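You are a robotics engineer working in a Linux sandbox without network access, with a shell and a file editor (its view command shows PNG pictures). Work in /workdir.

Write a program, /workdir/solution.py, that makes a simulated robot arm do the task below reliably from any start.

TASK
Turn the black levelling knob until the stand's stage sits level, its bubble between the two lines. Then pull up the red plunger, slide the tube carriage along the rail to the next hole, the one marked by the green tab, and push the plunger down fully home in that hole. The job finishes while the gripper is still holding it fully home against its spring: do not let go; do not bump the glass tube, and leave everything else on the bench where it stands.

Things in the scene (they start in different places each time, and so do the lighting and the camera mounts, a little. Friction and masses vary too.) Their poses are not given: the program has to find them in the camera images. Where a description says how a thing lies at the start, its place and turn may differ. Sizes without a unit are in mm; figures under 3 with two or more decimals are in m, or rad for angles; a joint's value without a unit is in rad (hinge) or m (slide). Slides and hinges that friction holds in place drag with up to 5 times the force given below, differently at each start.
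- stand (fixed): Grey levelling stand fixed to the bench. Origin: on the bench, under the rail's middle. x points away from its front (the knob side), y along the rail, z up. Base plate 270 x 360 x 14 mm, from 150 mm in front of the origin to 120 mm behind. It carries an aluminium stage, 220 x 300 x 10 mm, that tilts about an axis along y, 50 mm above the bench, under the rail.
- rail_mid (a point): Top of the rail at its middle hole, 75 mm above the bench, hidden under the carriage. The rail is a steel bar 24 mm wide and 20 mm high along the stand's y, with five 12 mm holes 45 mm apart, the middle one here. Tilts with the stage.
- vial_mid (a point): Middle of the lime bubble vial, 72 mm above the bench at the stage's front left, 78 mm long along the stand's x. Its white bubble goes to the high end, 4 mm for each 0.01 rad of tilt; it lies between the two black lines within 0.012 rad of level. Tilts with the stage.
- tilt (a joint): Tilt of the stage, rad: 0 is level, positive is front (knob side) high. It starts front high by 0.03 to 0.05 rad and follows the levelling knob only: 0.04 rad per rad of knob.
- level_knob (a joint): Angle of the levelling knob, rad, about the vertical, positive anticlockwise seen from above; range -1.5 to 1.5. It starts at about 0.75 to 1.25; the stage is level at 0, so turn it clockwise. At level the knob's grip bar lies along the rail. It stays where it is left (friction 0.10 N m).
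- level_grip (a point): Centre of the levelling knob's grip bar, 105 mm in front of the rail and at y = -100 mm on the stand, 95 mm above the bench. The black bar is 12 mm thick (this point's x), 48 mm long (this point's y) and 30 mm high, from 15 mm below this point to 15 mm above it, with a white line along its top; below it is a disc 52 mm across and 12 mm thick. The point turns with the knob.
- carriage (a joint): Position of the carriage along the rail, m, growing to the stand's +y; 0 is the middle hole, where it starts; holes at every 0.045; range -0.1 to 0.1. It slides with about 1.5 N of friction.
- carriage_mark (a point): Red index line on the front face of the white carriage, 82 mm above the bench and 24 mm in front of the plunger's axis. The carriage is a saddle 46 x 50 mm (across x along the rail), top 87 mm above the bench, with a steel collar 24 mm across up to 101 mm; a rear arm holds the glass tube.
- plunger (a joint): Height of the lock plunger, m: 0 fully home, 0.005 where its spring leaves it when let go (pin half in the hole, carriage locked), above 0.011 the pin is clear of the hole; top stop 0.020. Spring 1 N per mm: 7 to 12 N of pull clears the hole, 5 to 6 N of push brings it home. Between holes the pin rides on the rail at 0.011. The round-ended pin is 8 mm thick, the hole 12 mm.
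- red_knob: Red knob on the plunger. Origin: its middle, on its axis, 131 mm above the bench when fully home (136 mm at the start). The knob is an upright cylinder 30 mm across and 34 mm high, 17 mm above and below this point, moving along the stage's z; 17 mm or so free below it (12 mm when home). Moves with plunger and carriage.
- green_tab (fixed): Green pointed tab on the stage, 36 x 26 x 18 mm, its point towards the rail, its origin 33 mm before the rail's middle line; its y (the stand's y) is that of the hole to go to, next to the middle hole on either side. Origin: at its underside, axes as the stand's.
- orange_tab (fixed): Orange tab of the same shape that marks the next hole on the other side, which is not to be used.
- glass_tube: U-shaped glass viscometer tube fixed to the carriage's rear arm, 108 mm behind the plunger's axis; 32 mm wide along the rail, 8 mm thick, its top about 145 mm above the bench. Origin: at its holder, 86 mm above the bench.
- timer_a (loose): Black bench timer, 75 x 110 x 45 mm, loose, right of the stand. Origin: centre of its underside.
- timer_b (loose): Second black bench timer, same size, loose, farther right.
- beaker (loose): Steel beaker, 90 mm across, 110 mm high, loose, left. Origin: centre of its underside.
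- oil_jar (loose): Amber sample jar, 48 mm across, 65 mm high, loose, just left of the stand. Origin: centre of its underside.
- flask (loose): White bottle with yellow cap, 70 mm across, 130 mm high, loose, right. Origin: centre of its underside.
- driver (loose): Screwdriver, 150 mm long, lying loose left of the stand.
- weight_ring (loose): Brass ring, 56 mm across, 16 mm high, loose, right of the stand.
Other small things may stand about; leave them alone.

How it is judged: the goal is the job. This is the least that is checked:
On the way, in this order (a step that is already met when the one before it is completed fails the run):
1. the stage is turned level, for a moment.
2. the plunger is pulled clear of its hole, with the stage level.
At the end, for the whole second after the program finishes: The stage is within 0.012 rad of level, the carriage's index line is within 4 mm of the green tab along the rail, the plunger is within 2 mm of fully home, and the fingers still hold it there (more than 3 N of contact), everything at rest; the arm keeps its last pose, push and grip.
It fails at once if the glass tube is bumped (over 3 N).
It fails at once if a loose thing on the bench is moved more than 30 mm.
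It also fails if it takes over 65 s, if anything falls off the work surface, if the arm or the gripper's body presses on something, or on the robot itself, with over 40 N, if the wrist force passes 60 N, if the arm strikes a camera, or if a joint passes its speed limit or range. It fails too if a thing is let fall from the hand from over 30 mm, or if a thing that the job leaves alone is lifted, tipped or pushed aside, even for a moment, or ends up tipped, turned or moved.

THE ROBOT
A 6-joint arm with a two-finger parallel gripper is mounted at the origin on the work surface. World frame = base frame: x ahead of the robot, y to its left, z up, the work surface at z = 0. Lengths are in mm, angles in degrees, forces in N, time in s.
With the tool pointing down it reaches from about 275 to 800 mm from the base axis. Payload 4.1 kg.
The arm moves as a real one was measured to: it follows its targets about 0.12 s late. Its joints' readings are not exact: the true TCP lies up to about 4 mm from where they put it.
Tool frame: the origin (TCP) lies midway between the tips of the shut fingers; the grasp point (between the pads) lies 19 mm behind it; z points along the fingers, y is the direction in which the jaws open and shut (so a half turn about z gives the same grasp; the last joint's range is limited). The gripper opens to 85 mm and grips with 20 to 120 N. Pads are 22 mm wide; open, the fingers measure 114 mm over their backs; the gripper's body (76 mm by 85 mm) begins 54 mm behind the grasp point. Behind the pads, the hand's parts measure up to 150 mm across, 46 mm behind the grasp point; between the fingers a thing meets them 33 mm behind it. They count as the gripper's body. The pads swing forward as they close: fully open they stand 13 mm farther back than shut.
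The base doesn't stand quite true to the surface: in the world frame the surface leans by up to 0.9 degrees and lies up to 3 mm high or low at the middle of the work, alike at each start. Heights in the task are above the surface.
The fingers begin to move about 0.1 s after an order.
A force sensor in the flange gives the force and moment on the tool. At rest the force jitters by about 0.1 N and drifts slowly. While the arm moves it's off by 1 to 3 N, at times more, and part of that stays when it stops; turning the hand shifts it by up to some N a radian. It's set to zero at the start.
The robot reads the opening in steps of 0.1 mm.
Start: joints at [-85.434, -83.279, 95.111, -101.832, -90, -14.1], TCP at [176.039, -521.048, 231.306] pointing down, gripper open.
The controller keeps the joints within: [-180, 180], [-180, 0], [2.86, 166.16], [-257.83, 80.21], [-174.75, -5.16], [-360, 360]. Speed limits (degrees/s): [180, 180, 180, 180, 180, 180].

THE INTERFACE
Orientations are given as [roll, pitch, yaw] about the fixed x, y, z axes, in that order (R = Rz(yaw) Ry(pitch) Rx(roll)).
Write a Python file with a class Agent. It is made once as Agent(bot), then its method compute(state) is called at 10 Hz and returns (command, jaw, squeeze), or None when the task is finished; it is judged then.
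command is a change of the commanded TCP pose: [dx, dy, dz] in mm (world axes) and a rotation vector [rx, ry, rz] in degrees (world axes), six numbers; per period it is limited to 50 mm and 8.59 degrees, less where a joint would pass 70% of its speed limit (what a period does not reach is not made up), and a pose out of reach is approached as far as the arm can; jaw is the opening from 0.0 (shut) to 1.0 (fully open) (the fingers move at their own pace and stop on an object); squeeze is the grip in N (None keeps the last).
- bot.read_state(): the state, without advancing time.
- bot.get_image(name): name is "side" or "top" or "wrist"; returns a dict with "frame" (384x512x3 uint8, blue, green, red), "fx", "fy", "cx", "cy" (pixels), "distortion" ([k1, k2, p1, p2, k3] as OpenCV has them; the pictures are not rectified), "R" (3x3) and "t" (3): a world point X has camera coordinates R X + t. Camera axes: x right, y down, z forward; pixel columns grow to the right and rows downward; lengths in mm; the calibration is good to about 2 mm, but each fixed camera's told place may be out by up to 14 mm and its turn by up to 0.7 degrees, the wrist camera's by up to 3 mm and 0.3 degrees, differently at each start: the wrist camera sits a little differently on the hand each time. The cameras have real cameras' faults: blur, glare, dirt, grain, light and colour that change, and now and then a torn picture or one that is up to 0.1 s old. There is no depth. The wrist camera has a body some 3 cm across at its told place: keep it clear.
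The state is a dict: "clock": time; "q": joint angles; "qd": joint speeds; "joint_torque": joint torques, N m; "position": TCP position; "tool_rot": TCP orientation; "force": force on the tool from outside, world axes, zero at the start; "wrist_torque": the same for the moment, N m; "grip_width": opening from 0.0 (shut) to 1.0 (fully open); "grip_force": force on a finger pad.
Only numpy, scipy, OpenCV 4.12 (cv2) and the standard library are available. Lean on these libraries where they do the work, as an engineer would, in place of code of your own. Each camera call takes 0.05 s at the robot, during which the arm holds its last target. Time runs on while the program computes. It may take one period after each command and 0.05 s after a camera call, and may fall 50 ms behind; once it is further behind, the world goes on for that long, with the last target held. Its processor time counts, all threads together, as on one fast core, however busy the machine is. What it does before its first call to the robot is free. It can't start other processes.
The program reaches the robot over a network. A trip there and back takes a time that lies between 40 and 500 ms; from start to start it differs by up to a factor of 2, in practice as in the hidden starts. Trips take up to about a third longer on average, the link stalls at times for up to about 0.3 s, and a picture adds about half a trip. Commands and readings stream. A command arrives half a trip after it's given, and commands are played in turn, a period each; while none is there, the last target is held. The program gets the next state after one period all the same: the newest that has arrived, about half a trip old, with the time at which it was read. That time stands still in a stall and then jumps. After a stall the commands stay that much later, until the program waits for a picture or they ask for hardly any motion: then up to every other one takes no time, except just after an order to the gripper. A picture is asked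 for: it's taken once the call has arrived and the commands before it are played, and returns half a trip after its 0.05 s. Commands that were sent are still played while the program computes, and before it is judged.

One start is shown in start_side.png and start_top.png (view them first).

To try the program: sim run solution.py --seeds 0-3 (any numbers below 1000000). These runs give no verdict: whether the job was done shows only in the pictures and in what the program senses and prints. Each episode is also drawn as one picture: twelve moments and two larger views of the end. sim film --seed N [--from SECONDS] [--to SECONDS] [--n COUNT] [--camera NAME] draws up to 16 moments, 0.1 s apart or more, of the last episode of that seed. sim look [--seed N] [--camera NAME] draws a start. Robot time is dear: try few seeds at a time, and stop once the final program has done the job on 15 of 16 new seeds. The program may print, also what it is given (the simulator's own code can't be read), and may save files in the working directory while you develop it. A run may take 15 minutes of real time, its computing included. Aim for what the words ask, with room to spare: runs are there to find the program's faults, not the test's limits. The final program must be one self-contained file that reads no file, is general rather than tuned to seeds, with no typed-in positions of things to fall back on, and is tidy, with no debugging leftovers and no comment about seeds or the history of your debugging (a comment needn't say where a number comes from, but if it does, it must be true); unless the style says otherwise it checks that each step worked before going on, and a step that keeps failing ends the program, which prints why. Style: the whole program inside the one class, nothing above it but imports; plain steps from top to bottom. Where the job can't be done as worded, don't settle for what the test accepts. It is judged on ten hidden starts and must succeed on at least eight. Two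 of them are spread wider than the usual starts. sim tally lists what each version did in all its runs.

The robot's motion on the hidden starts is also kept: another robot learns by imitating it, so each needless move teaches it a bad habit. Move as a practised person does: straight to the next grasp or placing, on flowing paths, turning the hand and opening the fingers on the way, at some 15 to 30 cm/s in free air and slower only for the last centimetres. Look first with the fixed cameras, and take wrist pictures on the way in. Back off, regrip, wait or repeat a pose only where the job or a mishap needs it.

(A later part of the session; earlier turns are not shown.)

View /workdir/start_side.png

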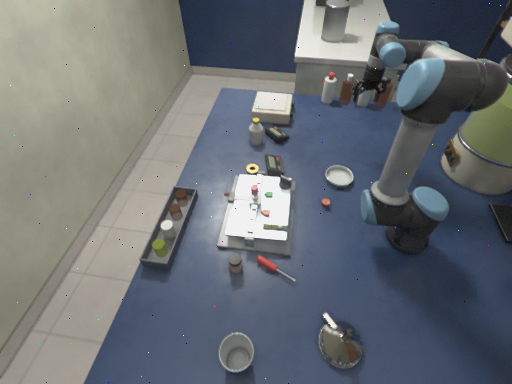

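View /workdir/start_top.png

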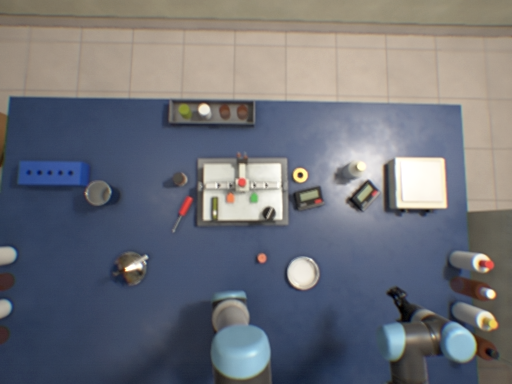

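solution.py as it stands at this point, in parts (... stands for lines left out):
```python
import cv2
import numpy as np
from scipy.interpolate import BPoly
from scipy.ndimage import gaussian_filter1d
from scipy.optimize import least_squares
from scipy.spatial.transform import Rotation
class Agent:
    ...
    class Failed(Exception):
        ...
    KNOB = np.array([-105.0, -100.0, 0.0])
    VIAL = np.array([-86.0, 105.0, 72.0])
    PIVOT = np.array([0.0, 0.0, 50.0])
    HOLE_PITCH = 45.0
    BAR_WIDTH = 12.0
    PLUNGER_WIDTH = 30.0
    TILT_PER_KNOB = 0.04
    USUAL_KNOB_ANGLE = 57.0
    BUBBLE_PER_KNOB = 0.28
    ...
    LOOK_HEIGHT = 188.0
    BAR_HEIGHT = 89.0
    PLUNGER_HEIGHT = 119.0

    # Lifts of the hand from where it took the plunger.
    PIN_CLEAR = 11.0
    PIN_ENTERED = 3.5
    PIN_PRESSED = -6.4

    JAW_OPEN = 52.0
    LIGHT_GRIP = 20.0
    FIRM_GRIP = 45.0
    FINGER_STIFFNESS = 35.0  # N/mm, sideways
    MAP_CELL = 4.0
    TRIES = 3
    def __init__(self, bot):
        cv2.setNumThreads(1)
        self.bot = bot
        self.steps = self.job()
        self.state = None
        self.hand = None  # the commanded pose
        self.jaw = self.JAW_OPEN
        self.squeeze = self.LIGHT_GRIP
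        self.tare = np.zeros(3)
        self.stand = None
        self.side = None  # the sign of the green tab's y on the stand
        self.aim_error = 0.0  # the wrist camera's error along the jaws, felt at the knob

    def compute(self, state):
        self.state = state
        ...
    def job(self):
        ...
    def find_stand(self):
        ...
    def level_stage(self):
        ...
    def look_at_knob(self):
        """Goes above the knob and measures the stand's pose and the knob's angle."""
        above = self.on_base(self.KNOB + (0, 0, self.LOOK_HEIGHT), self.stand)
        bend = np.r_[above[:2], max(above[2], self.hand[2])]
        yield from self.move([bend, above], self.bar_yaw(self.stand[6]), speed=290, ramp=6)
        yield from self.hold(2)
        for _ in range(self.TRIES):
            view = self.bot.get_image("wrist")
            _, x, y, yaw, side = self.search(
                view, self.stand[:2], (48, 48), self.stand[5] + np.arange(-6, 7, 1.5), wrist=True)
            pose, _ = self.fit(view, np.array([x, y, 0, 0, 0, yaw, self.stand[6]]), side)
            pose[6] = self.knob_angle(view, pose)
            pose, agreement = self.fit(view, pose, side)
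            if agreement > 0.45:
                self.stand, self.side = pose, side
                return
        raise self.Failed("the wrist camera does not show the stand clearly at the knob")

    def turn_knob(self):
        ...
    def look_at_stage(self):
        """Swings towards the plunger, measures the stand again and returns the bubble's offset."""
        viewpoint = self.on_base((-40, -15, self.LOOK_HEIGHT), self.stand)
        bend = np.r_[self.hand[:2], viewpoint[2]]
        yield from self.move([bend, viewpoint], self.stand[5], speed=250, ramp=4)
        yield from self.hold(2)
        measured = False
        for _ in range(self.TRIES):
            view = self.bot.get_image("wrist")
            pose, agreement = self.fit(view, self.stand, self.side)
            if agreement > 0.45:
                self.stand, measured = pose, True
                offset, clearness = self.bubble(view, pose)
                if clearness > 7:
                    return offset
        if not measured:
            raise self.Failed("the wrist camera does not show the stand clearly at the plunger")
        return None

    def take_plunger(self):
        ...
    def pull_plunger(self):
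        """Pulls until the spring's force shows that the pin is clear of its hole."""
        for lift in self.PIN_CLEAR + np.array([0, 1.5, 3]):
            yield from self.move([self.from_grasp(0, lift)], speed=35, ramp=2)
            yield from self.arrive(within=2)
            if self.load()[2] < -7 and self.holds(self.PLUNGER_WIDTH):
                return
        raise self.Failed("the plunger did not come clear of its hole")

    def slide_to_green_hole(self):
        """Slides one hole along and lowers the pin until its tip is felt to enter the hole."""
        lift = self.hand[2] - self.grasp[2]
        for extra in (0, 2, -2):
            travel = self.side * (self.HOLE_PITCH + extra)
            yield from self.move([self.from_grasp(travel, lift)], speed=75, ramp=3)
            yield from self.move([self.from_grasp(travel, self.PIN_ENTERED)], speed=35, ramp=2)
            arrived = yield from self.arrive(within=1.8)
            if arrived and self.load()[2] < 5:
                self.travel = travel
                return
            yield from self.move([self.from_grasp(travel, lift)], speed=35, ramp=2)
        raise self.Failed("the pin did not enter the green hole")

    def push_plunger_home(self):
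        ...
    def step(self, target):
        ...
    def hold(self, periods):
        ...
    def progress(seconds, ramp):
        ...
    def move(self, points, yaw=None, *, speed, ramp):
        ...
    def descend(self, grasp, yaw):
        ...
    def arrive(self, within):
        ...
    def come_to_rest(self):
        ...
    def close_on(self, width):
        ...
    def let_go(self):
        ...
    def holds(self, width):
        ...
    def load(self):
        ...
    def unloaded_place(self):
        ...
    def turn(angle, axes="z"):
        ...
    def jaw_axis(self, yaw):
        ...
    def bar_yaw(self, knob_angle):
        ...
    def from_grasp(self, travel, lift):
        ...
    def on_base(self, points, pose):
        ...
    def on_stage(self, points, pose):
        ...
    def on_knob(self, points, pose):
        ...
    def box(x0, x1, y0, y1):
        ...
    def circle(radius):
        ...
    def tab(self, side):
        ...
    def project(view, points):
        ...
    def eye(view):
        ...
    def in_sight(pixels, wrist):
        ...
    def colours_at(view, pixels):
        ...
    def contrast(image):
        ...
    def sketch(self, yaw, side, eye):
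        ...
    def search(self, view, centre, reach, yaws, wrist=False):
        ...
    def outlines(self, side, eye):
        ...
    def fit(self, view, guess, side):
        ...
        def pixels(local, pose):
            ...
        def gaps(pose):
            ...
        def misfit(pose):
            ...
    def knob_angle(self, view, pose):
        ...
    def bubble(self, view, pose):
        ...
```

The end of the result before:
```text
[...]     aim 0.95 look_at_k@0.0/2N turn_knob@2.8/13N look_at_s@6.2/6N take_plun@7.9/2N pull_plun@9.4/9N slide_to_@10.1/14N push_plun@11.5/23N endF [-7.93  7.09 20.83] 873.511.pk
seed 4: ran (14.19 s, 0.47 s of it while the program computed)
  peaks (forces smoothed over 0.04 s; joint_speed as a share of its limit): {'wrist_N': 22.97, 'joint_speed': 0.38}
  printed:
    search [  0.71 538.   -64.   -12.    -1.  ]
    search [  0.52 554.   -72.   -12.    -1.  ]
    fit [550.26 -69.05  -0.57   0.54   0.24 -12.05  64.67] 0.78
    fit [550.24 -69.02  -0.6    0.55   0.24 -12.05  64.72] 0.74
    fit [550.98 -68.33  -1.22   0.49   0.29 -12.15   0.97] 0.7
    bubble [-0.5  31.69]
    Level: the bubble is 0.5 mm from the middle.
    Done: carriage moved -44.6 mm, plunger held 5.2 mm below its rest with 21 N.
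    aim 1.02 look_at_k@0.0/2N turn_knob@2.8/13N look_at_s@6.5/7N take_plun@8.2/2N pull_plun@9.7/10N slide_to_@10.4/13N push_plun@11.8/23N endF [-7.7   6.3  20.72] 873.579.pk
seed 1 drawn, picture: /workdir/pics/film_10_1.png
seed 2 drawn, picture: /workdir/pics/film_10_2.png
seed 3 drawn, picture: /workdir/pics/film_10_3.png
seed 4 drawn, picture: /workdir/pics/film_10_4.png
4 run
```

```bash
cd /workdir; cat > show.py <<'E'
import pickle,glob,sys,numpy as np
np.set_printoptions(precision=1,suppress=True,linewidth=160)
log,views=pickle.load(open(glob.glob('data/r*'+sys.argv[1])[0],'rb'));p=log[0][1]
for st,h,t,n in log[int(sys.argv[2]):]:
    print(f"{st['clock']:.2f} v={np.linalg.norm(h[:3]-p[:3])*10:.0f}",h,st['position']-h[:3],st['force']-t,round(st['wrist_torque'][2],2),round(st['grip_width']*85,1),round(st['grip_force']),n[-3:-1]);p=h
E
python show.py 873.511.pk 15; python -c "
import cv2,numpy as np
cv2.imwrite('/tmp/m.png',np.hstack([cv2.imread(f'pics/film_10_{s}.png')[675:,:600] for s in (1,2,3,4)]))"
```

View /tmp/m.png

```text
1.97 v=3894 [ 416.8 -213.5  214.4  -35.6] [-53.5 -69.4   9.1] [-0.4 -0.8 -0.3] -0.01 52.0 0 ['look_at_knob', 'move']
2.05 v=274 [ 433.4 -192.3  209.2  -33.1] [-55.3 -71.6  12.4] [-1.9 -0.  -0.2] -0.01 52.0 0 ['look_at_knob', 'move']
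2.17 v=223 [ 446.5 -175.5  202.6  -31.1] [-47.8 -62.   15.6] [-1.6  0.2 -0.3] -0.03 52.0 0 ['look_at_knob', 'move']
2.27 v=144 [ 454.1 -165.8  195.2  -29.7] [-37.9 -49.4  19.1] [ 0.   0.1 -0.1] -0.0 52.0 0 ['look_at_knob', 'move']
2.37 v=65 [ 456.1 -163.2  189.5  -29.1] [-23.9 -31.4  19.6] [-0.2  0.8  0.1] -0.01 52.0 0 ['look_at_knob', 'move']
2.47 v=16 [ 456.2 -163.1  188.   -29. ] [-11.4 -15.1  14.7] [-0.8  0.5  0.1] -0.01 52.0 0 ['look_at_knob', 'move']
2.57 v=0 [ 456.2 -163.1  188.   -29. ] [-3.9 -5.1  7.8] [-1.1  0.6 -0.3] -0.0 52.0 0 ['look_at_knob', 'hold']
2.67 v=0 [ 456.2 -163.1  188.   -29. ] [-1.  -1.1  2.7] [-0.8  0.6 -1.3] -0.02 52.0 0 ['look_at_knob', 'hold']
2.75 v=26 [ 455.1 -161.2  186.6  -28.9] [ 0.8 -2.1  2.2] [-1.   0.1 -0.5] -0.0 52.0 0 ['descend', 'move']
3.20 v=97 [ 453.6 -158.7  177.3  -28.6] [ 2.6 -4.4 10.7] [-0.8 -0.   0.1] -0.01 52.0 0 ['descend', 'move']
3.31 v=168 [ 452.6 -157.1  160.6  -28.1] [ 3.4 -5.6 27.1] [-0.9 -0.4  0.3] 0.0 52.0 0 ['descend', 'move']
3.41 v=195 [ 452.1 -156.3  141.1  -27.6] [ 3.  -4.9 43.9] [-0.9 -0.3  0.8] -0.0 52.0 0 ['descend', 'move']
3.50 v=195 [ 451.9 -156.   121.5  -27. ] [ 2.2 -3.3 55.3] [-1.1 -0.2  0.9] -0.0 52.0 0 ['descend', 'move']
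3.61 v=168 [ 451.9 -155.9  104.7  -26.5] [ 1.2 -1.7 55.6] [-1.3  0.4  0.4] -0.01 52.0 0 ['descend', 'move']
3.71 v=98 [ 451.9 -155.9   94.9  -26.2] [ 0.7 -0.8 46.7] [-0.8  0.6  0.3] -0.01 52.0 0 ['descend', 'move']
3.81 v=27 [ 451.9 -155.9   92.2  -26.1] [ 0.3 -0.3 30.6] [-0.3  0.9 -0. ] -0.0 52.0 0 ['descend', 'move']
3.91 v=0 [ 451.9 -155.9   92.2  -26.1] [ 0.  -0.1 14.7] [0. 0. 0.] -0.0 52.0 0 ['close_on', 'hold']
4.01 v=0 [ 451.9 -155.9   92.2  -26.1] [-0.1  0.1  4.8] [0. 0. 0.] -0.01 52.0 0 ['close_on', 'hold']
4.11 v=0 [ 451.9 -155.9   92.2  -26.1] [-0.1  0.   1. ] [0. 0. 0.] -0.0 51.5 0 ['close_on', 'hold']
4.21 v=0 [ 451.9 -155.9   92.2  -26.1] [-0.1  0.   0.2] [0. 0. 0.] -0.0 37.6 0 ['close_on', 'hold']
4.31 v=0 [ 451.9 -155.9   92.2  -26.1] [-0.  0.  0.] [ 0.  -0.2  0.1] -0.0 22.6 0 ['close_on', 'hold']
4.41 v=0 [ 451.9 -155.9   92.2  -26.1] [0.4 0.7 0.1] [1.3 7.3 4.6] -0.01 11.5 24 ['close_on', 'hold']
4.51 v=9 [ 452.3 -155.    92.2  -26.9] [-0.1 -0.2  0.1] [2.  7.2 3.7] -0.04 11.5 24 ['level_stage', 'turn_knob']
4.61 v=0 [ 452.3 -155.    92.2  -29.7] [-0.  -0.2  0.1] [ 1.   8.1 10.7] -0.03 10.9 52 ['level_stage', 'turn_knob']
4.71 v=0 [ 452.3 -155.    92.2  -34.5] [-0.  -0.2  0.2] [0.3 5.6 4.6] 0.09 10.9 51 ['level_stage', 'turn_knob']
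4.81 v=0 [ 452.3 -155.    92.2  -40.1] [ 0.  -0.1  0.2] [-1.1  2.3  4.1] 0.1 10.9 51 ['level_stage', 'turn_knob']
4.90 v=0 [ 452.3 -155.    92.2  -45.8] [ 0.1 -0.   0.2] [-1.8  1.3  3.8] 0.11 10.9 51 ['level_stage', 'turn_knob']
5.01 v=0 [ 452.3 -155.    92.2  -51.4] [ 0.  -0.   0.2] [-1.4  0.5  4.2] 0.12 10.9 51 ['level_stage', 'turn_knob']
5.11 v=1 [ 452.2 -155.    92.2  -57. ] [0.1 0.  0.2] [-1.9 -0.4  4.4] 0.13 10.9 51 ['level_stage', 'turn_knob']
5.21 v=1 [ 452.2 -155.1   92.2  -62.6] [0.1 0.  0.2] [-2.7 -0.1  4.4] 0.13 10.9 51 ['level_stage', 'turn_knob']
5.31 v=1 [ 452.1 -155.1   92.2  -68.2] [0.1 0.  0.2] [-2.1 -0.1  4.8] 0.13 10.9 51 ['level_stage', 'turn_knob']
5.41 v=1 [ 452.1 -155.2   92.2  -73.8] [0.1 0.  0.2] [-2.4 -0.1  5.3] 0.12 10.9 51 ['level_stage', 'turn_knob']
5.51 v=1 [ 452.  -155.2   92.2  -79.4] [ 0.1 -0.   0.2] [-2.6  0.1  4.7] 0.13 10.9 51 ['level_stage', 'turn_knob']
5.61 v=0 [ 452.  -155.2   92.2  -84.3] [ 0.1 -0.   0.2] [-2.3  0.2  5.8] 0.13 10.9 51 ['level_stage', 'turn_knob']
5.71 v=1 [ 451.9 -155.2   92.2  -87.1] [ 0.1 -0.   0.2] [-2.5  1.2  6.7] 0.13 10.9 51 ['level_stage', 'turn_knob']
5.80 v=0 [ 451.9 -155.2   92.2  -87.8] [ 0.1 -0.   0.2] [-2.4  0.4  5.7] 0.13 10.9 51 ['level_stage', 'turn_knob']
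5.90 v=1 [ 451.8 -155.2   92.2  -87.8] [ 0.1 -0.   0.2] [-2.9  1.   6. ] 0.12 10.9 51 ['level_stage', 'turn_knob']
6.01 v=0 [ 451.8 -155.2   92.2  -87.8] [ 0.  -0.   0.2] [-2.2  0.7  5.6] 0.11 10.9 51 ['let_go', 'hold']
6.11 v=0 [ 451.8 -155.2   92.2  -87.8] [ 0.  -0.   0.2] [-1.4  0.7  5.8] 0.11 10.9 51 ['let_go', 'hold']
6.20 v=19 [ 451.8 -155.2   94.1  -86.8] [-0.  -0.  -1.7] [-0.9  0.5  5.5] 0.11 10.9 51 ['look_at_stage', 'move']
6.31 v=70 [ 452.  -155.   101.1  -83.1] [-0.1 -0.2 -8.8] [ 1.2 -0.5  0.3] 0.0 24.1 0 ['look_at_stage', 'move']
6.41 v=120 [ 452.6 -154.2  113.   -76.6] [ -0.8  -1.  -20.5] [ 1.6 -0.2 -0.2] -0.01 38.9 0 ['look_at_stage', 'move']
6.51 v=139 [ 454.1 -152.1  126.6  -69.1] [ -2.4  -3.  -31.9] [ 1.  -0.8 -0.6] 0.0 51.6 0 ['look_at_stage', 'move']
6.61 v=139 [ 456.7 -148.5  139.8  -61.6] [ -4.8  -6.3 -38.6] [ 1.5 -0.3 -0.7] 0.0 52.0 0 ['look_at_stage', 'move']
6.71 v=139 [ 460.4 -143.4  152.2  -54.1] [ -7.7 -10.6 -40.2] [ 0.6  0.1 -1.4] -0.01 52.0 0 ['look_at_stage', 'move']
6.81 v=139 [ 465.4 -136.5  163.2  -46.6] [-11.1 -15.5 -38.2] [ 1.  -0.4 -0.8] -0.01 52.0 0 ['look_at_stage', 'move']
6.91 v=139 [ 471.5 -128.1  172.3  -39.1] [-14.8 -20.6 -34.4] [ 1.1 -0.7 -0.7] 0.0 52.0 0 ['look_at_stage', 'move']
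7.01 v=139 [ 478.5 -118.5  179.5  -31.6] [-18.1 -25.3 -29.2] [ 1.3 -0.6 -1. ] -0.01 52.0 0 ['look_at_stage', 'move']
7.11 v=139 [ 486.1 -108.1  184.7  -24.1] [-20.9 -29.1 -23.3] [ 1.  -0.  -0.7] -0.01 52.0 0 ['look_at_stage', 'move']
7.21 v=139 [494.  -97.2 188.3 -16.6] [-22.8 -31.8 -17.5] [ 0.3  0.  -0.7] 0.0 52.0 0 ['look_at_stage', 'move']
7.30 v=139 [502.1 -86.1 190.4  -9.1] [-24.7 -34.3 -12.7] [-0.  -0.5 -0.9] -0.01 52.0 0 ['look_at_stage', 'move']
7.40 v=120 [509.1 -76.4 191.2  -2.6] [-24.3 -33.8  -8. ] [-0.4 -0.3 -0.8] -0.01 52.0 0 ['look_at_stage', 'move']
7.50 v=70 [513.2 -70.8 191.4   1.1] [-21.6 -30.   -4.4] [ 0.6 -0.3 -0. ] -0.01 52.0 0 ['look_at_stage', 'move']
7.60 v=19 [514.3 -69.2 191.4   2.2] [-16.7 -23.1  -2.3] [-0.9 -0.7 -0.1] -0.01 52.0 0 ['look_at_stage', 'move']
7.70 v=0 [514.3 -69.2 191.4   2.2] [ -9.6 -13.4  -0.8] [-0.5 -0.6 -0.4] -0.01 52.0 0 ['look_at_stage', 'hold']
7.81 v=0 [514.3 -69.2 191.4   2.2] [-3.7 -5.2 -0.2] [-0.7 -1.1 -0.1] 0.01 52.0 0 ['look_at_stage', 'hold']
7.89 v=27 [516.7 -68.1 191.4   2.1] [-3.7 -3.   0. ] [-0.8 -0.4  0. ] -0.02 52.0 0 ['descend', 'move']
8.24 v=96 [525.4 -63.9 190.5   2.1] [-11.1  -5.3   0.9] [-0.9 -0.6 -0.5] 0.0 52.0 0 ['descend', 'move']
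8.34 v=165 [539.3 -57.2 184.6   2.1] [-24.3 -11.7   6.8] [-1.2 -0.9 -0.3] -0.01 52.0 0 ['descend', 'move']
8.44 v=190 [549.5 -52.3 169.3   2.1] [-30.8 -14.9  21.8] [-1.4 -0.5 -0.1] 0.0 52.0 0 ['descend', 'move']
8.54 v=193 [552.9 -50.6 150.5   2.1] [-26.  -12.8  39.1] [-1.3 -0.9  0.1] -0.01 52.0 0 ['descend', 'move']
8.65 v=166 [553.6 -50.3 133.8   2. ] [-14.1  -7.2  48.2] [-0.3  0.2  1.3] 0.0 52.0 0 ['descend', 'move']
8.74 v=97 [553.6 -50.3 124.2   2. ] [-5.9 -3.1 44.7] [-0.4  0.4  0.2] 0.0 52.0 0 ['descend', 'move']
8.83 v=27 [553.6 -50.3 121.5   2. ] [-1.8 -1.1 31.4] [-0.8  0.4  0.2] -0.01 52.0 0 ['descend', 'move']
8.93 v=0 [553.6 -50.3 121.5   2. ] [-0.5 -0.2 15.5] [0. 0. 0.] -0.0 52.0 0 ['close_on', 'hold']
9.04 v=0 [553.6 -50.3 121.5   2. ] [-0.2  0.   4.8] [0. 0. 0.] -0.0 52.0 0 ['close_on', 'hold']
9.13 v=0 [553.6 -50.3 121.5   2. ] [-0.1  0.   1.1] [0. 0. 0.] 0.01 52.0 0 ['close_on', 'hold']
9.23 v=0 [553.6 -50.3 121.5   2. ] [-0.1  0.   0.2] [-0.2  0.   0.5] -0.01 38.8 0 ['close_on', 'hold']
9.34 v=0 [553.6 -50.3 121.5   2. ] [-0.   0.2 -0. ] [-0.7  1.9  1.1] 0.0 29.3 27 ['close_on', 'hold']
9.44 v=14 [553.6 -50.3 122.9   2. ] [-0.   0.2 -1.4] [-0.6  1.9  1.2] -0.01 29.3 27 ['pull_plunger', 'move']
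9.54 v=28 [553.6 -50.2 125.6   2. ] [-0.   0.2 -4.2] [-0.8  1.9  1. ] -0.01 29.3 27 ['pull_plunger', 'move']
9.63 v=28 [553.6 -50.2 128.4   2. ] [-0.1  0.1 -6.7] [-0.5  1.9  0.5] -0.01 29.3 27 ['pull_plunger', 'move']
9.74 v=28 [553.6 -50.1 131.1   2. ] [-0.1  0.1 -8.1] [ 0.4  1.1 -1.1] 0.0 29.3 26 ['pull_plunger', 'move']
9.84 v=14 [553.6 -50.1 132.5   2. ] [-0.1  0.1 -7.2] [ 1.1  0.7 -3.7] -0.01 29.3 26 ['pull_plunger', 'move']
9.94 v=0 [553.6 -50.1 132.5   2. ] [-0.1  0.1 -4.6] [ 2.2 -0.  -5.8] 0.0 29.3 26 ['arrive', 'hold']
10.04 v=0 [553.6 -50.1 132.5   2. ] [-0.2  0.1 -2.3] [ 3.   0.  -8.6] 0.0 29.3 26 ['arrive', 'hold']
10.14 v=16 [553.7 -51.7 132.5   2. ] [-0.2  1.7 -1. ] [ 3.3 -0.6 -9.6] -0.01 29.3 26 ['slide_to_green_hole', 'move']
10.24 v=48 [553.8 -56.5 132.5   2. ] [-0.4  6.5 -0.7] [  4.2  -1.  -10.1] -0.01 29.3 26 ['slide_to_green_hole', 'move']
10.34 v=64 [554.1 -63.  132.4   2. ] [-0.6 12.7 -0.6] [ 3.8  2.  -9.8] -0.03 29.3 26 ['slide_to_green_hole', 'move']
10.44 v=64 [554.3 -69.4 132.3   2. ] [-0.8 17.9 -0.6] [ 3.2  8.6 -9.8] -0.06 29.3 26 ['slide_to_green_hole', 'move']
10.54 v=64 [554.5 -75.8 132.3   2. ] [-0.9 20.1 -0.6] [ 3.9  9.1 -8.8] -0.07 29.3 26 ['slide_to_green_hole', 'move']
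10.64 v=64 [554.7 -82.2 132.2   2. ] [-0.9 20.6 -0.6] [ 3.5  8.6 -9.6] -0.07 29.3 26 ['slide_to_green_hole', 'move']
10.73 v=64 [555.  -88.7 132.2   2. ] [-0.9 21.2 -0.6] [ 4.4  8.7 -9.6] -0.07 29.3 26 ['slide_to_green_hole', 'move']
10.84 v=48 [555.1 -93.5 132.1   2. ] [-0.8 19.1 -0.6] [ 3.9  9.  -9.5] -0.07 29.3 26 ['slide_to_green_hole', 'move']
10.93 v=16 [555.2 -95.1 132.1   2. ] [-0.7 15.3 -0.7] [ 3.8  8.8 -9. ] -0.06 29.3 26 ['slide_to_green_hole', 'move']
11.04 v=12 [555.2 -95.1 130.8   2. ] [-0.4  8.1  0.5] [ 4.   8.3 -9.2] -0.07 29.3 26 ['slide_to_green_hole', 'move']
11.08 v=25 [555.2 -95.  128.3   2. ] [-0.3  5.9  3. ] [ 4.5  8.4 -9.9] -0.07 29.3 26 ['slide_to_green_hole', 'move']
11.24 v=25 [555.2 -95.  125.9   2. ] [-0.1  1.6  5.2] [ 3.9  8.  -8.7] -0.06 29.3 26 ['slide_to_green_hole', 'move']
11.33 v=12 [555.2 -95.  124.6   2. ] [-0.1  1.1  5.4] [ 3.6  8.1 -7.8] -0.05 29.3 26 ['slide_to_green_hole', 'move']
11.44 v=0 [555.2 -95.  124.6   2. ] [-0.1  1.   3.2] [ 2.7  8.  -5.6] -0.05 29.3 26 ['arrive', 'hold']
11.53 v=6 [555.2 -95.  124.    2. ] [-0.1  1.   2. ] [ 2.4  7.8 -3.9] -0.05 29.3 26 ['push_plunger_home', 'move']
11.65 v=19 [555.2 -95.  122.1   2. ] [-0.   0.9  2.4] [ 1.9  7.7 -2.3] -0.06 29.3 26 ['push_plunger_home', 'move']
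11.74 v=25 [555.1 -95.  119.7   2. ] [-0.   0.9  4.5] [ 1.5  7.9 -1.9] -0.04 29.3 26 ['push_plunger_home', 'move']
11.83 v=25 [555.1 -94.9 117.2   2. ] [0.  0.9 6.4] [ 0.9  7.5 -1.3] -0.04 29.3 26 ['push_plunger_home', 'move']
11.94 v=19 [555.1 -94.9 115.3   2. ] [0.  0.8 6.5] [0.6 8.  0.6] -0.03 29.3 27 ['push_plunger_home', 'move']
12.04 v=6 [555.1 -94.9 114.7   2. ] [0.1 0.8 4.9] [-0.4  7.6  2.6] -0.04 29.3 27 ['push_plunger_home', 'move']
12.13 v=0 [555.1 -94.9 114.7   2. ] [0.1 0.8 2.9] [-0.6  7.6  4.6] -0.03 29.3 27 ['arrive', 'hold']
12.23 v=0 [555.1 -94.9 114.7   2. ] [0.2 0.7 1.3] [-3.4  7.1 14.5] -0.02 29.3 28 ['come_to_rest', 'hold']
12.34 v=0 [555.1 -94.9 114.7   2. ] [0.3 0.5 1.2] [-7.4  6.8 20.3] 0.02 29.3 29 ['come_to_rest', 'hold']
12.44 v=0 [555.1 -94.9 114.7   2. ] [0.4 0.4 1.2] [-7.7  6.9 20.9] 0.02 29.3 29 ['come_to_rest', 'hold']
12.53 v=0 [555.1 -94.9 114.7   2. ] [0.4 0.4 1.2] [-7.9  7.1 20.8] 0.02 29.3 29 ['come_to_rest', 'hold']
12.63 v=0 [555.1 -94.9 114.7   2. ] [0.4 0.4 1.2] [-7.9  7.  20.8] 0.03 29.3 29 []
```

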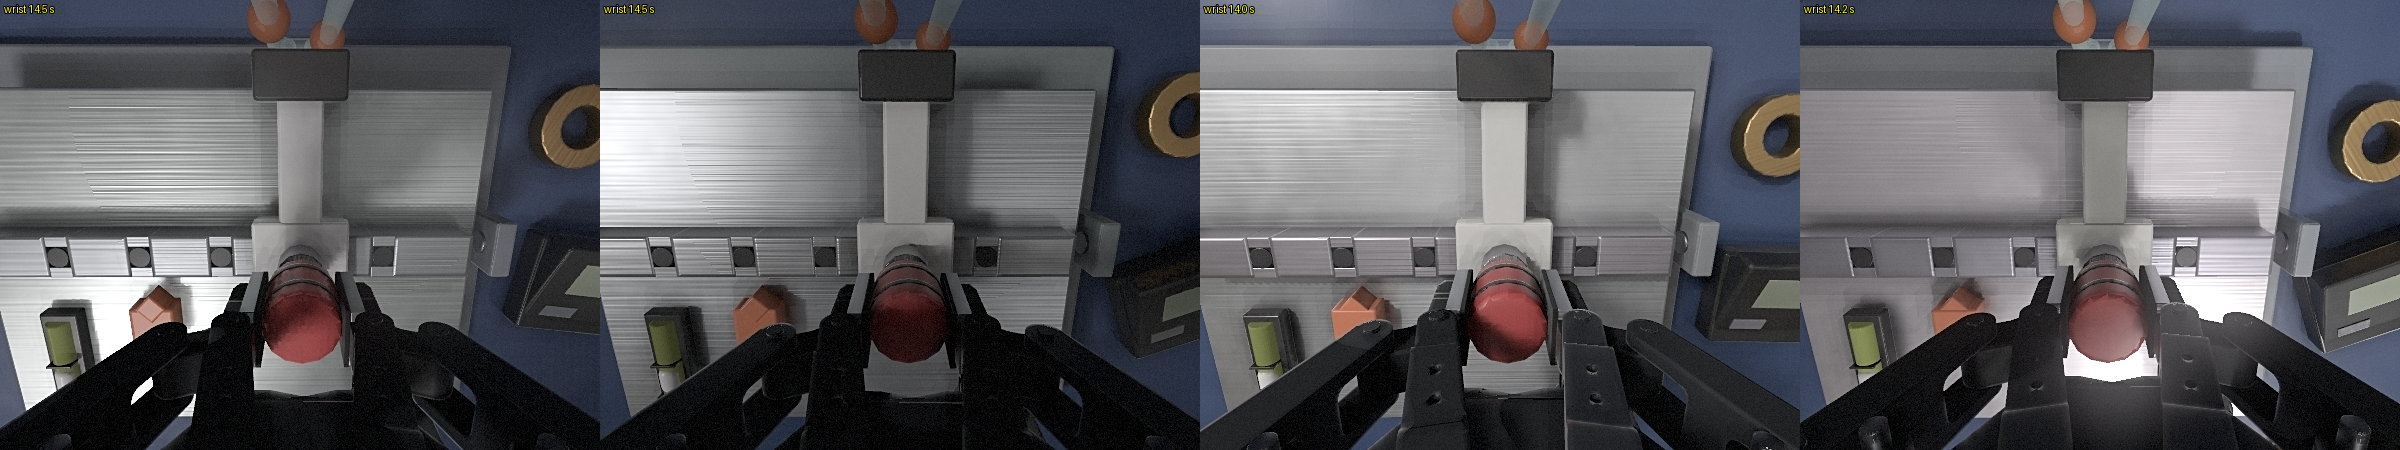

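```bash
cd /workdir; python - <<'E'
s=open('solution.py').read()
s=s.replace("ramp=6)\n        yield from self.hold(2)","ramp=6)\n        yield from self.hold(3)")
s=s.replace("speed=250, ramp=4)\n        yield from self.hold(2)","speed=250, ramp=4)\n        yield from self.hold(3)")
s=s.replace("PIN_PRESSED = -6.4","PIN_PRESSED = -6.2")
s=s.replace("for extra in (0, 2, -2):","for extra in (0.5, 2.5, -1.5):  # the carriage's drag leaves the hand about 0.5 short")
s=s.replace("""            yield from self.arrive(within=2)
            if self.load()[2] < -7 and""","""            yield from self.arrive(within=2)
            if self.load()[2] > -7:
                yield from self.come_to_rest()
            if self.load()[2] <= -7 and""")
s=s.replace("""felt at the knob
""","""felt at the knob
        self.grasp = None  # where the hand took the plunger
        self.travel = 0.0  # how far along the rail the pin found the green hole
""")
open('solution.py','w').write(s)
E
cat solution.py devtail.py > dev.py; sim run dev.py --seeds 5-12 | grep -v drawn
```

```text
seed 5: ran (15.34 s, 0.49 s of it while the program computed)
  peaks (forces smoothed over 0.04 s; joint_speed as a share of its limit): {'wrist_N': 21.19, 'joint_speed': 0.39}
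  printed:
    search [  0.58 594.   152.    -8.     1.  ]
    search [  0.49 602.   144.    -8.     1.  ]
    fit [599.41 148.85   2.66   0.42  -0.09  -6.49  65.81] 0.72
    fit [599.45 148.81   2.69   0.42  -0.11  -6.51  65.95] 0.72
    fit [600.25 150.85   1.38   0.34   0.02  -6.55   2.43] 0.73
    bubble [-0.5  29.18]
    Level: the bubble is 0.5 mm from the middle.
    Done: carriage moved +45.3 mm, plunger held 5.0 mm below its rest with 18 N.
    aim 2.03 look_at_k@0.0/3N turn_knob@3.7/33N look_at_s@7.2/10N take_plun@9.0/2N pull_plun@10.6/9N slide_to_@11.3/12N push_plun@12.8/22N endF [-11.49  -4.66  17.56] 930.369.pk
seed 6: ran (14.32 s, 0.52 s of it while the program computed)
  peaks (forces smoothed over 0.04 s; joint_speed as a share of its limit): {'wrist_N': 21.5, 'joint_speed': 0.38}
  printed:
    search [  0.72 514.   -92.    -4.     1.  ]
    search [  0.52 522.   -92.    -4.     1.  ]
    fit [519.65 -89.18   3.95   0.53   0.28  -3.63  68.29] 0.74
    fit [519.66 -89.16   3.99   0.57   0.31  -3.64  68.47] 0.71
    fit [521.28 -88.86   3.41   0.58   0.19  -3.85   0.32] 0.7
    bubble [-1.   22.38]
    Level: the bubble is 1.0 mm from the middle.
    Done: carriage moved +44.9 mm, plunger held 5.1 mm below its rest with 19 N.
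    aim 1.76 look_at_k@0.0/3N turn_knob@2.8/19N look_at_s@6.4/7N take_plun@8.2/3N pull_plun@9.6/9N slide_to_@10.3/13N push_plun@11.8/22N endF [-9.27 -3.41 19.25] 930.293.pk
seed 7: ran (14.68 s, 0.51 s of it while the program computed)
  peaks (forces smoothed over 0.04 s; joint_speed as a share of its limit): {'wrist_N': 18.27, 'joint_speed': 0.38}
  printed:
    search [  0.73 566.   -24.    -8.    -1.  ]
    search [  0.47 570.   -28.    -9.5   -1.  ]
    fit [567.49 -23.35   2.93   0.39   0.51  -7.83  68.03] 0.73
    fit [567.43 -23.29   2.94   0.41   0.56  -7.81  68.09] 0.74
    fit [568.39 -22.84   1.94   0.36   0.22  -8.04   0.2 ] 0.69
    bubble [-1.   43.62]
    Level: the bubble is 1.0 mm from the middle.
    Done: carriage moved -44.8 mm, plunger held 5.3 mm below its rest with 16 N.
    aim 0.4 look_at_k@0.0/3N turn_knob@3.1/6N look_at_s@6.7/6N take_plun@8.5/2N pull_plun@10.0/9N slide_to_@10.7/15N push_plun@12.3/18N endF [-5.18  7.87 15.9 ] 930.295.pk
seed 8: ran (15.38 s, 0.48 s of it while the program computed)
  peaks (forces smoothed over 0.04 s; joint_speed as a share of its limit): {'wrist_N': 23.52, 'joint_speed': 0.38}
  printed:
    search [  0.67 594.   132.     8.     1.  ]
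    search [  0.55 598.   132.     6.5    1.  ]
    fit [593.78 134.87   3.29   0.34   0.19   7.99  63.51] 0.77
    fit [593.79 134.88   3.33   0.36   0.21   7.98  63.6 ] 0.77
    fit [593.71 135.35   3.41   0.34  -0.17   7.84   7.63] 0.76
    bubble [ 0.   41.81]
    Level: the bubble is 0.0 mm from the middle.
    Done: carriage moved +44.7 mm, plunger held 4.9 mm below its rest with 19 N.
    aim 0.25 look_at_k@0.0/4N turn_knob@3.6/5N look_at_s@7.1/6N take_plun@8.9/4N pull_plun@10.4/9N slide_to_@11.3/14N push_plun@12.8/24N endF [-10.43  -8.74  19.31] 930.335.pk
seed 9: ran (14.89 s, 0.49 s of it while the program computed)
  peaks (forces smoothed over 0.04 s; joint_speed as a share of its limit): {'wrist_N': 24.38, 'joint_speed': 0.38}
  printed:
    search [  0.54 558.    36.     8.     1.  ]
    search [  0.47 550.    24.     8.     1.  ]
    fit [546.01  24.32   3.64   0.22   0.12   7.78  60.72] 0.64
    fit [545.96  24.28   3.72   0.21   0.16   7.77  60.9 ] 0.66
    fit [547.7   25.67   3.14   0.26  -0.2    7.66   1.18] 0.74
    bubble [-0.5  25.95]
    Level: the bubble is 0.5 mm from the middle.
    Done: carriage moved +45.3 mm, plunger held 4.9 mm below its rest with 22 N.
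    aim 2.07 look_at_k@0.0/4N turn_knob@3.2/27N look_at_s@6.8/8N take_plun@8.6/2N pull_plun@10.1/9N slide_to_@10.8/12N push_plun@12.3/25N endF [-10.7   -1.99  22.05] 946.658.pk
seed 10: ran (14.63 s, 0.49 s of it while the program computed)
  peaks (forces smoothed over 0.04 s; joint_speed as a share of its limit): {'wrist_N': 16.5, 'joint_speed': 0.38}
  printed:
    search [  0.63 614.   -28.    -8.    -1.  ]
    search [  0.52 618.   -36.   -11.    -1.  ]
    fit [615.22 -29.93   0.96   0.51   0.25 -10.24  65.12] 0.73
    fit [615.23 -29.89   0.95   0.51   0.21 -10.23  65.2 ] 0.74
    fit [614.67 -29.43  -0.59   0.49   0.16 -10.27  -0.33] 0.77
    bubble [ 0.   39.44]
    Level: the bubble is 0.0 mm from the middle.
    Done: carriage moved -44.8 mm, plunger held 5.1 mm below its rest with 15 N.
    aim -0.92 look_at_k@0.0/3N turn_knob@3.2/11N look_at_s@6.8/5N take_plun@8.6/2N pull_plun@10.1/10N slide_to_@10.8/14N push_plun@12.2/16N endF [-3.42  7.   14.32] 946.764.pk
seed 11: ran (14.42 s, 0.47 s of it while the program computed)
  peaks (forces smoothed over 0.04 s; joint_speed as a share of its limit): {'wrist_N': 24.58, 'joint_speed': 0.38}
  printed:
    search [   0.58  518.   -100.    -12.      1.  ]
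    search [   0.45  534.   -104.    -13.5     1.  ]
    fit [ 532.95 -102.69   -0.06    0.2     0.47  -13.58   48.67] 0.73
    fit [ 532.87 -102.63   -0.12    0.22    0.52  -13.57   48.56] 0.74
    fit [ 534.34 -103.71   -0.26    0.14   -0.03  -13.81    7.89] 0.78
    bubble [ 0.  46.6]
    Level: the bubble is 0.0 mm from the middle.
    Done: carriage moved +45.2 mm, plunger held 5.0 mm below its rest with 21 N.
    aim 2.64 look_at_k@0.0/2N turn_knob@2.8/25N look_at_s@6.3/6N take_plun@8.2/2N pull_plun@9.7/9N slide_to_@10.4/12N push_plun@11.9/24N endF [-11.48  -0.72  21.56] 947.201.pk
seed 12: ran (14.81 s, 0.47 s of it while the program computed)
  peaks (forces smoothed over 0.04 s; joint_speed as a share of its limit): {'wrist_N': 16.91, 'joint_speed': 0.39}
  printed:
    search [  0.68 582.   152.    -8.    -1.  ]
    search [  0.56 590.   136.   -11.    -1.  ]
    fit [584.2  140.07   6.57   0.51   0.19  -9.61  52.42] 0.76
    fit [584.18 140.1    6.57   0.52   0.2   -9.6   52.34] 0.75
    fit [584.15 141.86   5.03   0.58   0.15  -9.6    3.44] 0.76
    bubble [-1.5 28.1]
    Level: the bubble is 1.5 mm from the middle.
    Done: carriage moved -44.8 mm, plunger held 4.9 mm below its rest with 16 N.
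    aim 0.46 look_at_k@0.0/2N turn_knob@3.6/12N look_at_s@6.8/6N take_plun@8.7/3N pull_plun@10.2/9N slide_to_@10.8/14N push_plun@12.2/17N endF [-3.1   5.59 16.23] 947.671.pk
8 run
```

```bash
cd /workdir; python show.py 930.369.pk 40 | head -26; cat dev.py - > fault.py <<'E'

Dev = Agent
class Agent(Dev):
    short=True; miss=True
    def __init__(s,bot):
        super().__init__(bot); inner=s.bot
        class B:
            def get_image(_,n):
                v=inner.get_image(n)
                if n=='top': v=dict(v,frame=np.ascontiguousarray(v['frame'][::-1]//2+60)); v['frame'][60:330,120:380]=128
                return v
        s.bot=B()
    def bar_yaw(s,a):
        if a==0 and s.short: s.short=False; return super().bar_yaw(22)
        return super().bar_yaw(a)
    def close_on(s,w):
        ok=yield from super().close_on(w)
        if w==30 and s.miss: s.miss=False; return False
        return ok
E
sim run fault.py --seeds 13-13
```

```text
4.88 v=6714 [483.5  60.7  90.8 -30.6] [ 0.   0.1 19.7] [0. 0. 0.] 0.06 52.0 0 ['close_on', 'hold']
4.97 v=0 [483.5  60.7  90.8 -30.6] [-0.1  0.   7.4] [0. 0. 0.] 0.05 52.0 0 ['close_on', 'hold']
5.08 v=0 [483.5  60.7  90.8 -30.6] [-0.1  0.   1.9] [0. 0. 0.] 0.05 52.0 0 ['close_on', 'hold']
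5.17 v=0 [483.5  60.7  90.8 -30.6] [-0.1  0.   0.3] [0. 0. 0.] 0.06 42.5 0 ['close_on', 'hold']
5.28 v=0 [483.5  60.7  90.8 -30.6] [-0.  0.  0.] [0. 0. 0.] 0.06 26.3 0 ['close_on', 'hold']
5.38 v=0 [483.5  60.7  90.8 -30.6] [0.5 0.9 0.2] [18.4 26.3 -8.6] -0.01 11.6 15 ['close_on', 'hold']
5.48 v=20 [484.6  62.5  90.8 -31.4] [-0.3 -0.4  0.2] [11.5 14.2 -5.2] -0.02 11.5 26 ['level_stage', 'turn_knob']
5.58 v=0 [484.6  62.5  90.8 -34.4] [-0.3 -0.4  0.2] [11.6 14.4 -5.1] -0.03 11.5 26 ['level_stage', 'turn_knob']
5.67 v=1 [484.6  62.6  90.8 -39.6] [-0.3 -0.4  0.3] [ 9.4 12.9 -2.9] 0.04 10.9 51 ['level_stage', 'turn_knob']
5.78 v=1 [484.6  62.6  90.8 -45.6] [-0.  -0.1  0.3] [0.6 4.8 4. ] 0.16 10.9 52 ['level_stage', 'turn_knob']
5.88 v=1 [484.5  62.6  90.8 -51.6] [ 0.1 -0.   0.2] [-3.6  1.   6.8] 0.17 10.9 52 ['level_stage', 'turn_knob']
5.98 v=1 [484.4  62.5  90.8 -57.5] [0.2 0.  0.2] [-5.3 -0.7  8. ] 0.17 10.9 53 ['level_stage', 'turn_knob']
6.08 v=2 [484.2  62.4  90.8 -63.5] [0.2 0.1 0.2] [-6.2 -1.8  8.5] 0.18 10.9 53 ['level_stage', 'turn_knob']
6.18 v=2 [484.1  62.2  90.8 -69.5] [0.2 0.1 0.2] [-7.5 -3.1  9.7] 0.17 10.9 53 ['level_stage', 'turn_knob']
6.27 v=2 [483.9  62.1  90.8 -75.5] [0.2 0.1 0.2] [-8.4 -2.2  9.8] 0.16 10.9 53 ['level_stage', 'turn_knob']
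6.38 v=3 [483.7  62.   90.8 -81.5] [0.3 0.1 0.2] [-9.  -2.4 11. ] 0.14 10.9 53 ['level_stage', 'turn_knob']
6.47 v=2 [483.6  61.9  90.8 -87.5] [0.3 0.1 0.2] [-9.  -2.5 11.6] 0.12 10.9 53 ['level_stage', 'turn_knob']
6.58 v=2 [483.3  61.8  90.8 -92.7] [0.3 0.1 0.2] [-9.5 -1.9 12.6] 0.13 10.9 53 ['level_stage', 'turn_knob']
6.68 v=2 [483.1  61.8  90.8 -95.7] [0.3 0.  0.2] [-9.5 -0.5 13. ] 0.13 10.9 53 ['level_stage', 'turn_knob']
6.78 v=2 [482.9  61.8  90.8 -96.5] [0.3 0.  0.2] [-10.3  -0.6  13.1] 0.12 10.9 54 ['level_stage', 'turn_knob']
6.88 v=2 [482.7  61.8  90.8 -96.5] [ 0.3 -0.   0.2] [-8.8  0.7 12.8] 0.11 10.9 53 ['level_stage', 'turn_knob']
6.97 v=0 [482.7  61.8  90.8 -96.5] [ 0.1 -0.   0.2] [-7.8  0.8 12.1] 0.12 10.9 53 ['let_go', 'hold']
7.06 v=0 [482.7  61.8  90.8 -96.5] [-0.  -0.   0.2] [-6.1  0.8 11.2] 0.11 10.9 53 ['let_go', 'hold']
7.18 v=19 [482.7  61.8  92.7 -95.5] [-0.1 -0.  -1.7] [-3.8  0.7  9.1] 0.07 10.9 53 ['look_at_stage', 'move']
7.28 v=70 [482.9  62.   99.6 -91.7] [-0.1 -0.2 -8.8] [ 2.3  0.7 -0.6] -0.04 20.5 0 ['look_at_stage', 'move']
7.38 v=120 [483.6  62.7 111.6 -85.3] [ -0.9  -0.9 -20.7] [ 2.5  0.9 -0.6] -0.04 34.2 0 ['look_at_stage', 'move']
seed 13: ran (24.43 s, 1.11 s of it while the program computed)
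  peaks (forces smoothed over 0.04 s; joint_speed as a share of its limit): {'wrist_N': 30.95, 'joint_speed': 0.38}
  printed:
    search [  0.15 798.   368.     8.    -1.  ]
    search [  0.15 798.   368.     8.    -1.  ]
    search [  0.68 598.    32.    -8.    -1.  ]
    search [  0.45 610.    24.    -8.    -1.  ]
    fit [604.83  26.97   3.81   0.12   0.09  -7.04  56.05] 0.7
    fit [604.83  26.98   3.81   0.12   0.09  -7.04  56.01] 0.71
    fit [606.41  27.91   2.94   0.17  -0.03  -7.15  20.45] 0.74
    bubble [ 5.   27.51]
    search [  0.4  602.41  27.91  -5.65  -1.  ]
    fit [603.45  27.77   2.79  -0.38   0.11  -7.19  22.39] 0.8
    fit [603.48  27.75   2.73  -0.4    0.11  -7.21  22.55] 0.8
    fit [606.2   27.95   2.9    0.22   0.1   -7.14  -0.19] 0.77
    bubble [-1.   27.25]
    Level: the bubble is 1.0 mm from the middle.
    fit [606.4   27.82   2.91   0.18  -0.1   -7.16   1.93] 0.73
    bubble [-1.  27.8]
    Done: carriage moved -45.0 mm, plunger held 5.2 mm below its rest with 13 N.
    aim 2.55 look_at_k@0.0/2N turn_knob@4.2/44N look_at_s@7.2/10N take_plun@15.3/4N pull_plun@19.7/8N slide_to_@20.4/14N push_plun@21.8/14N endF [-3.52  4.47 12.86] 978.146.pk
seed 13 drawn, picture: /workdir/pics/film_19_13.png
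1 run
Exception ignored on flushing sys.stdout:
BrokenPipeError: [Errno 32] Broken pipe
```

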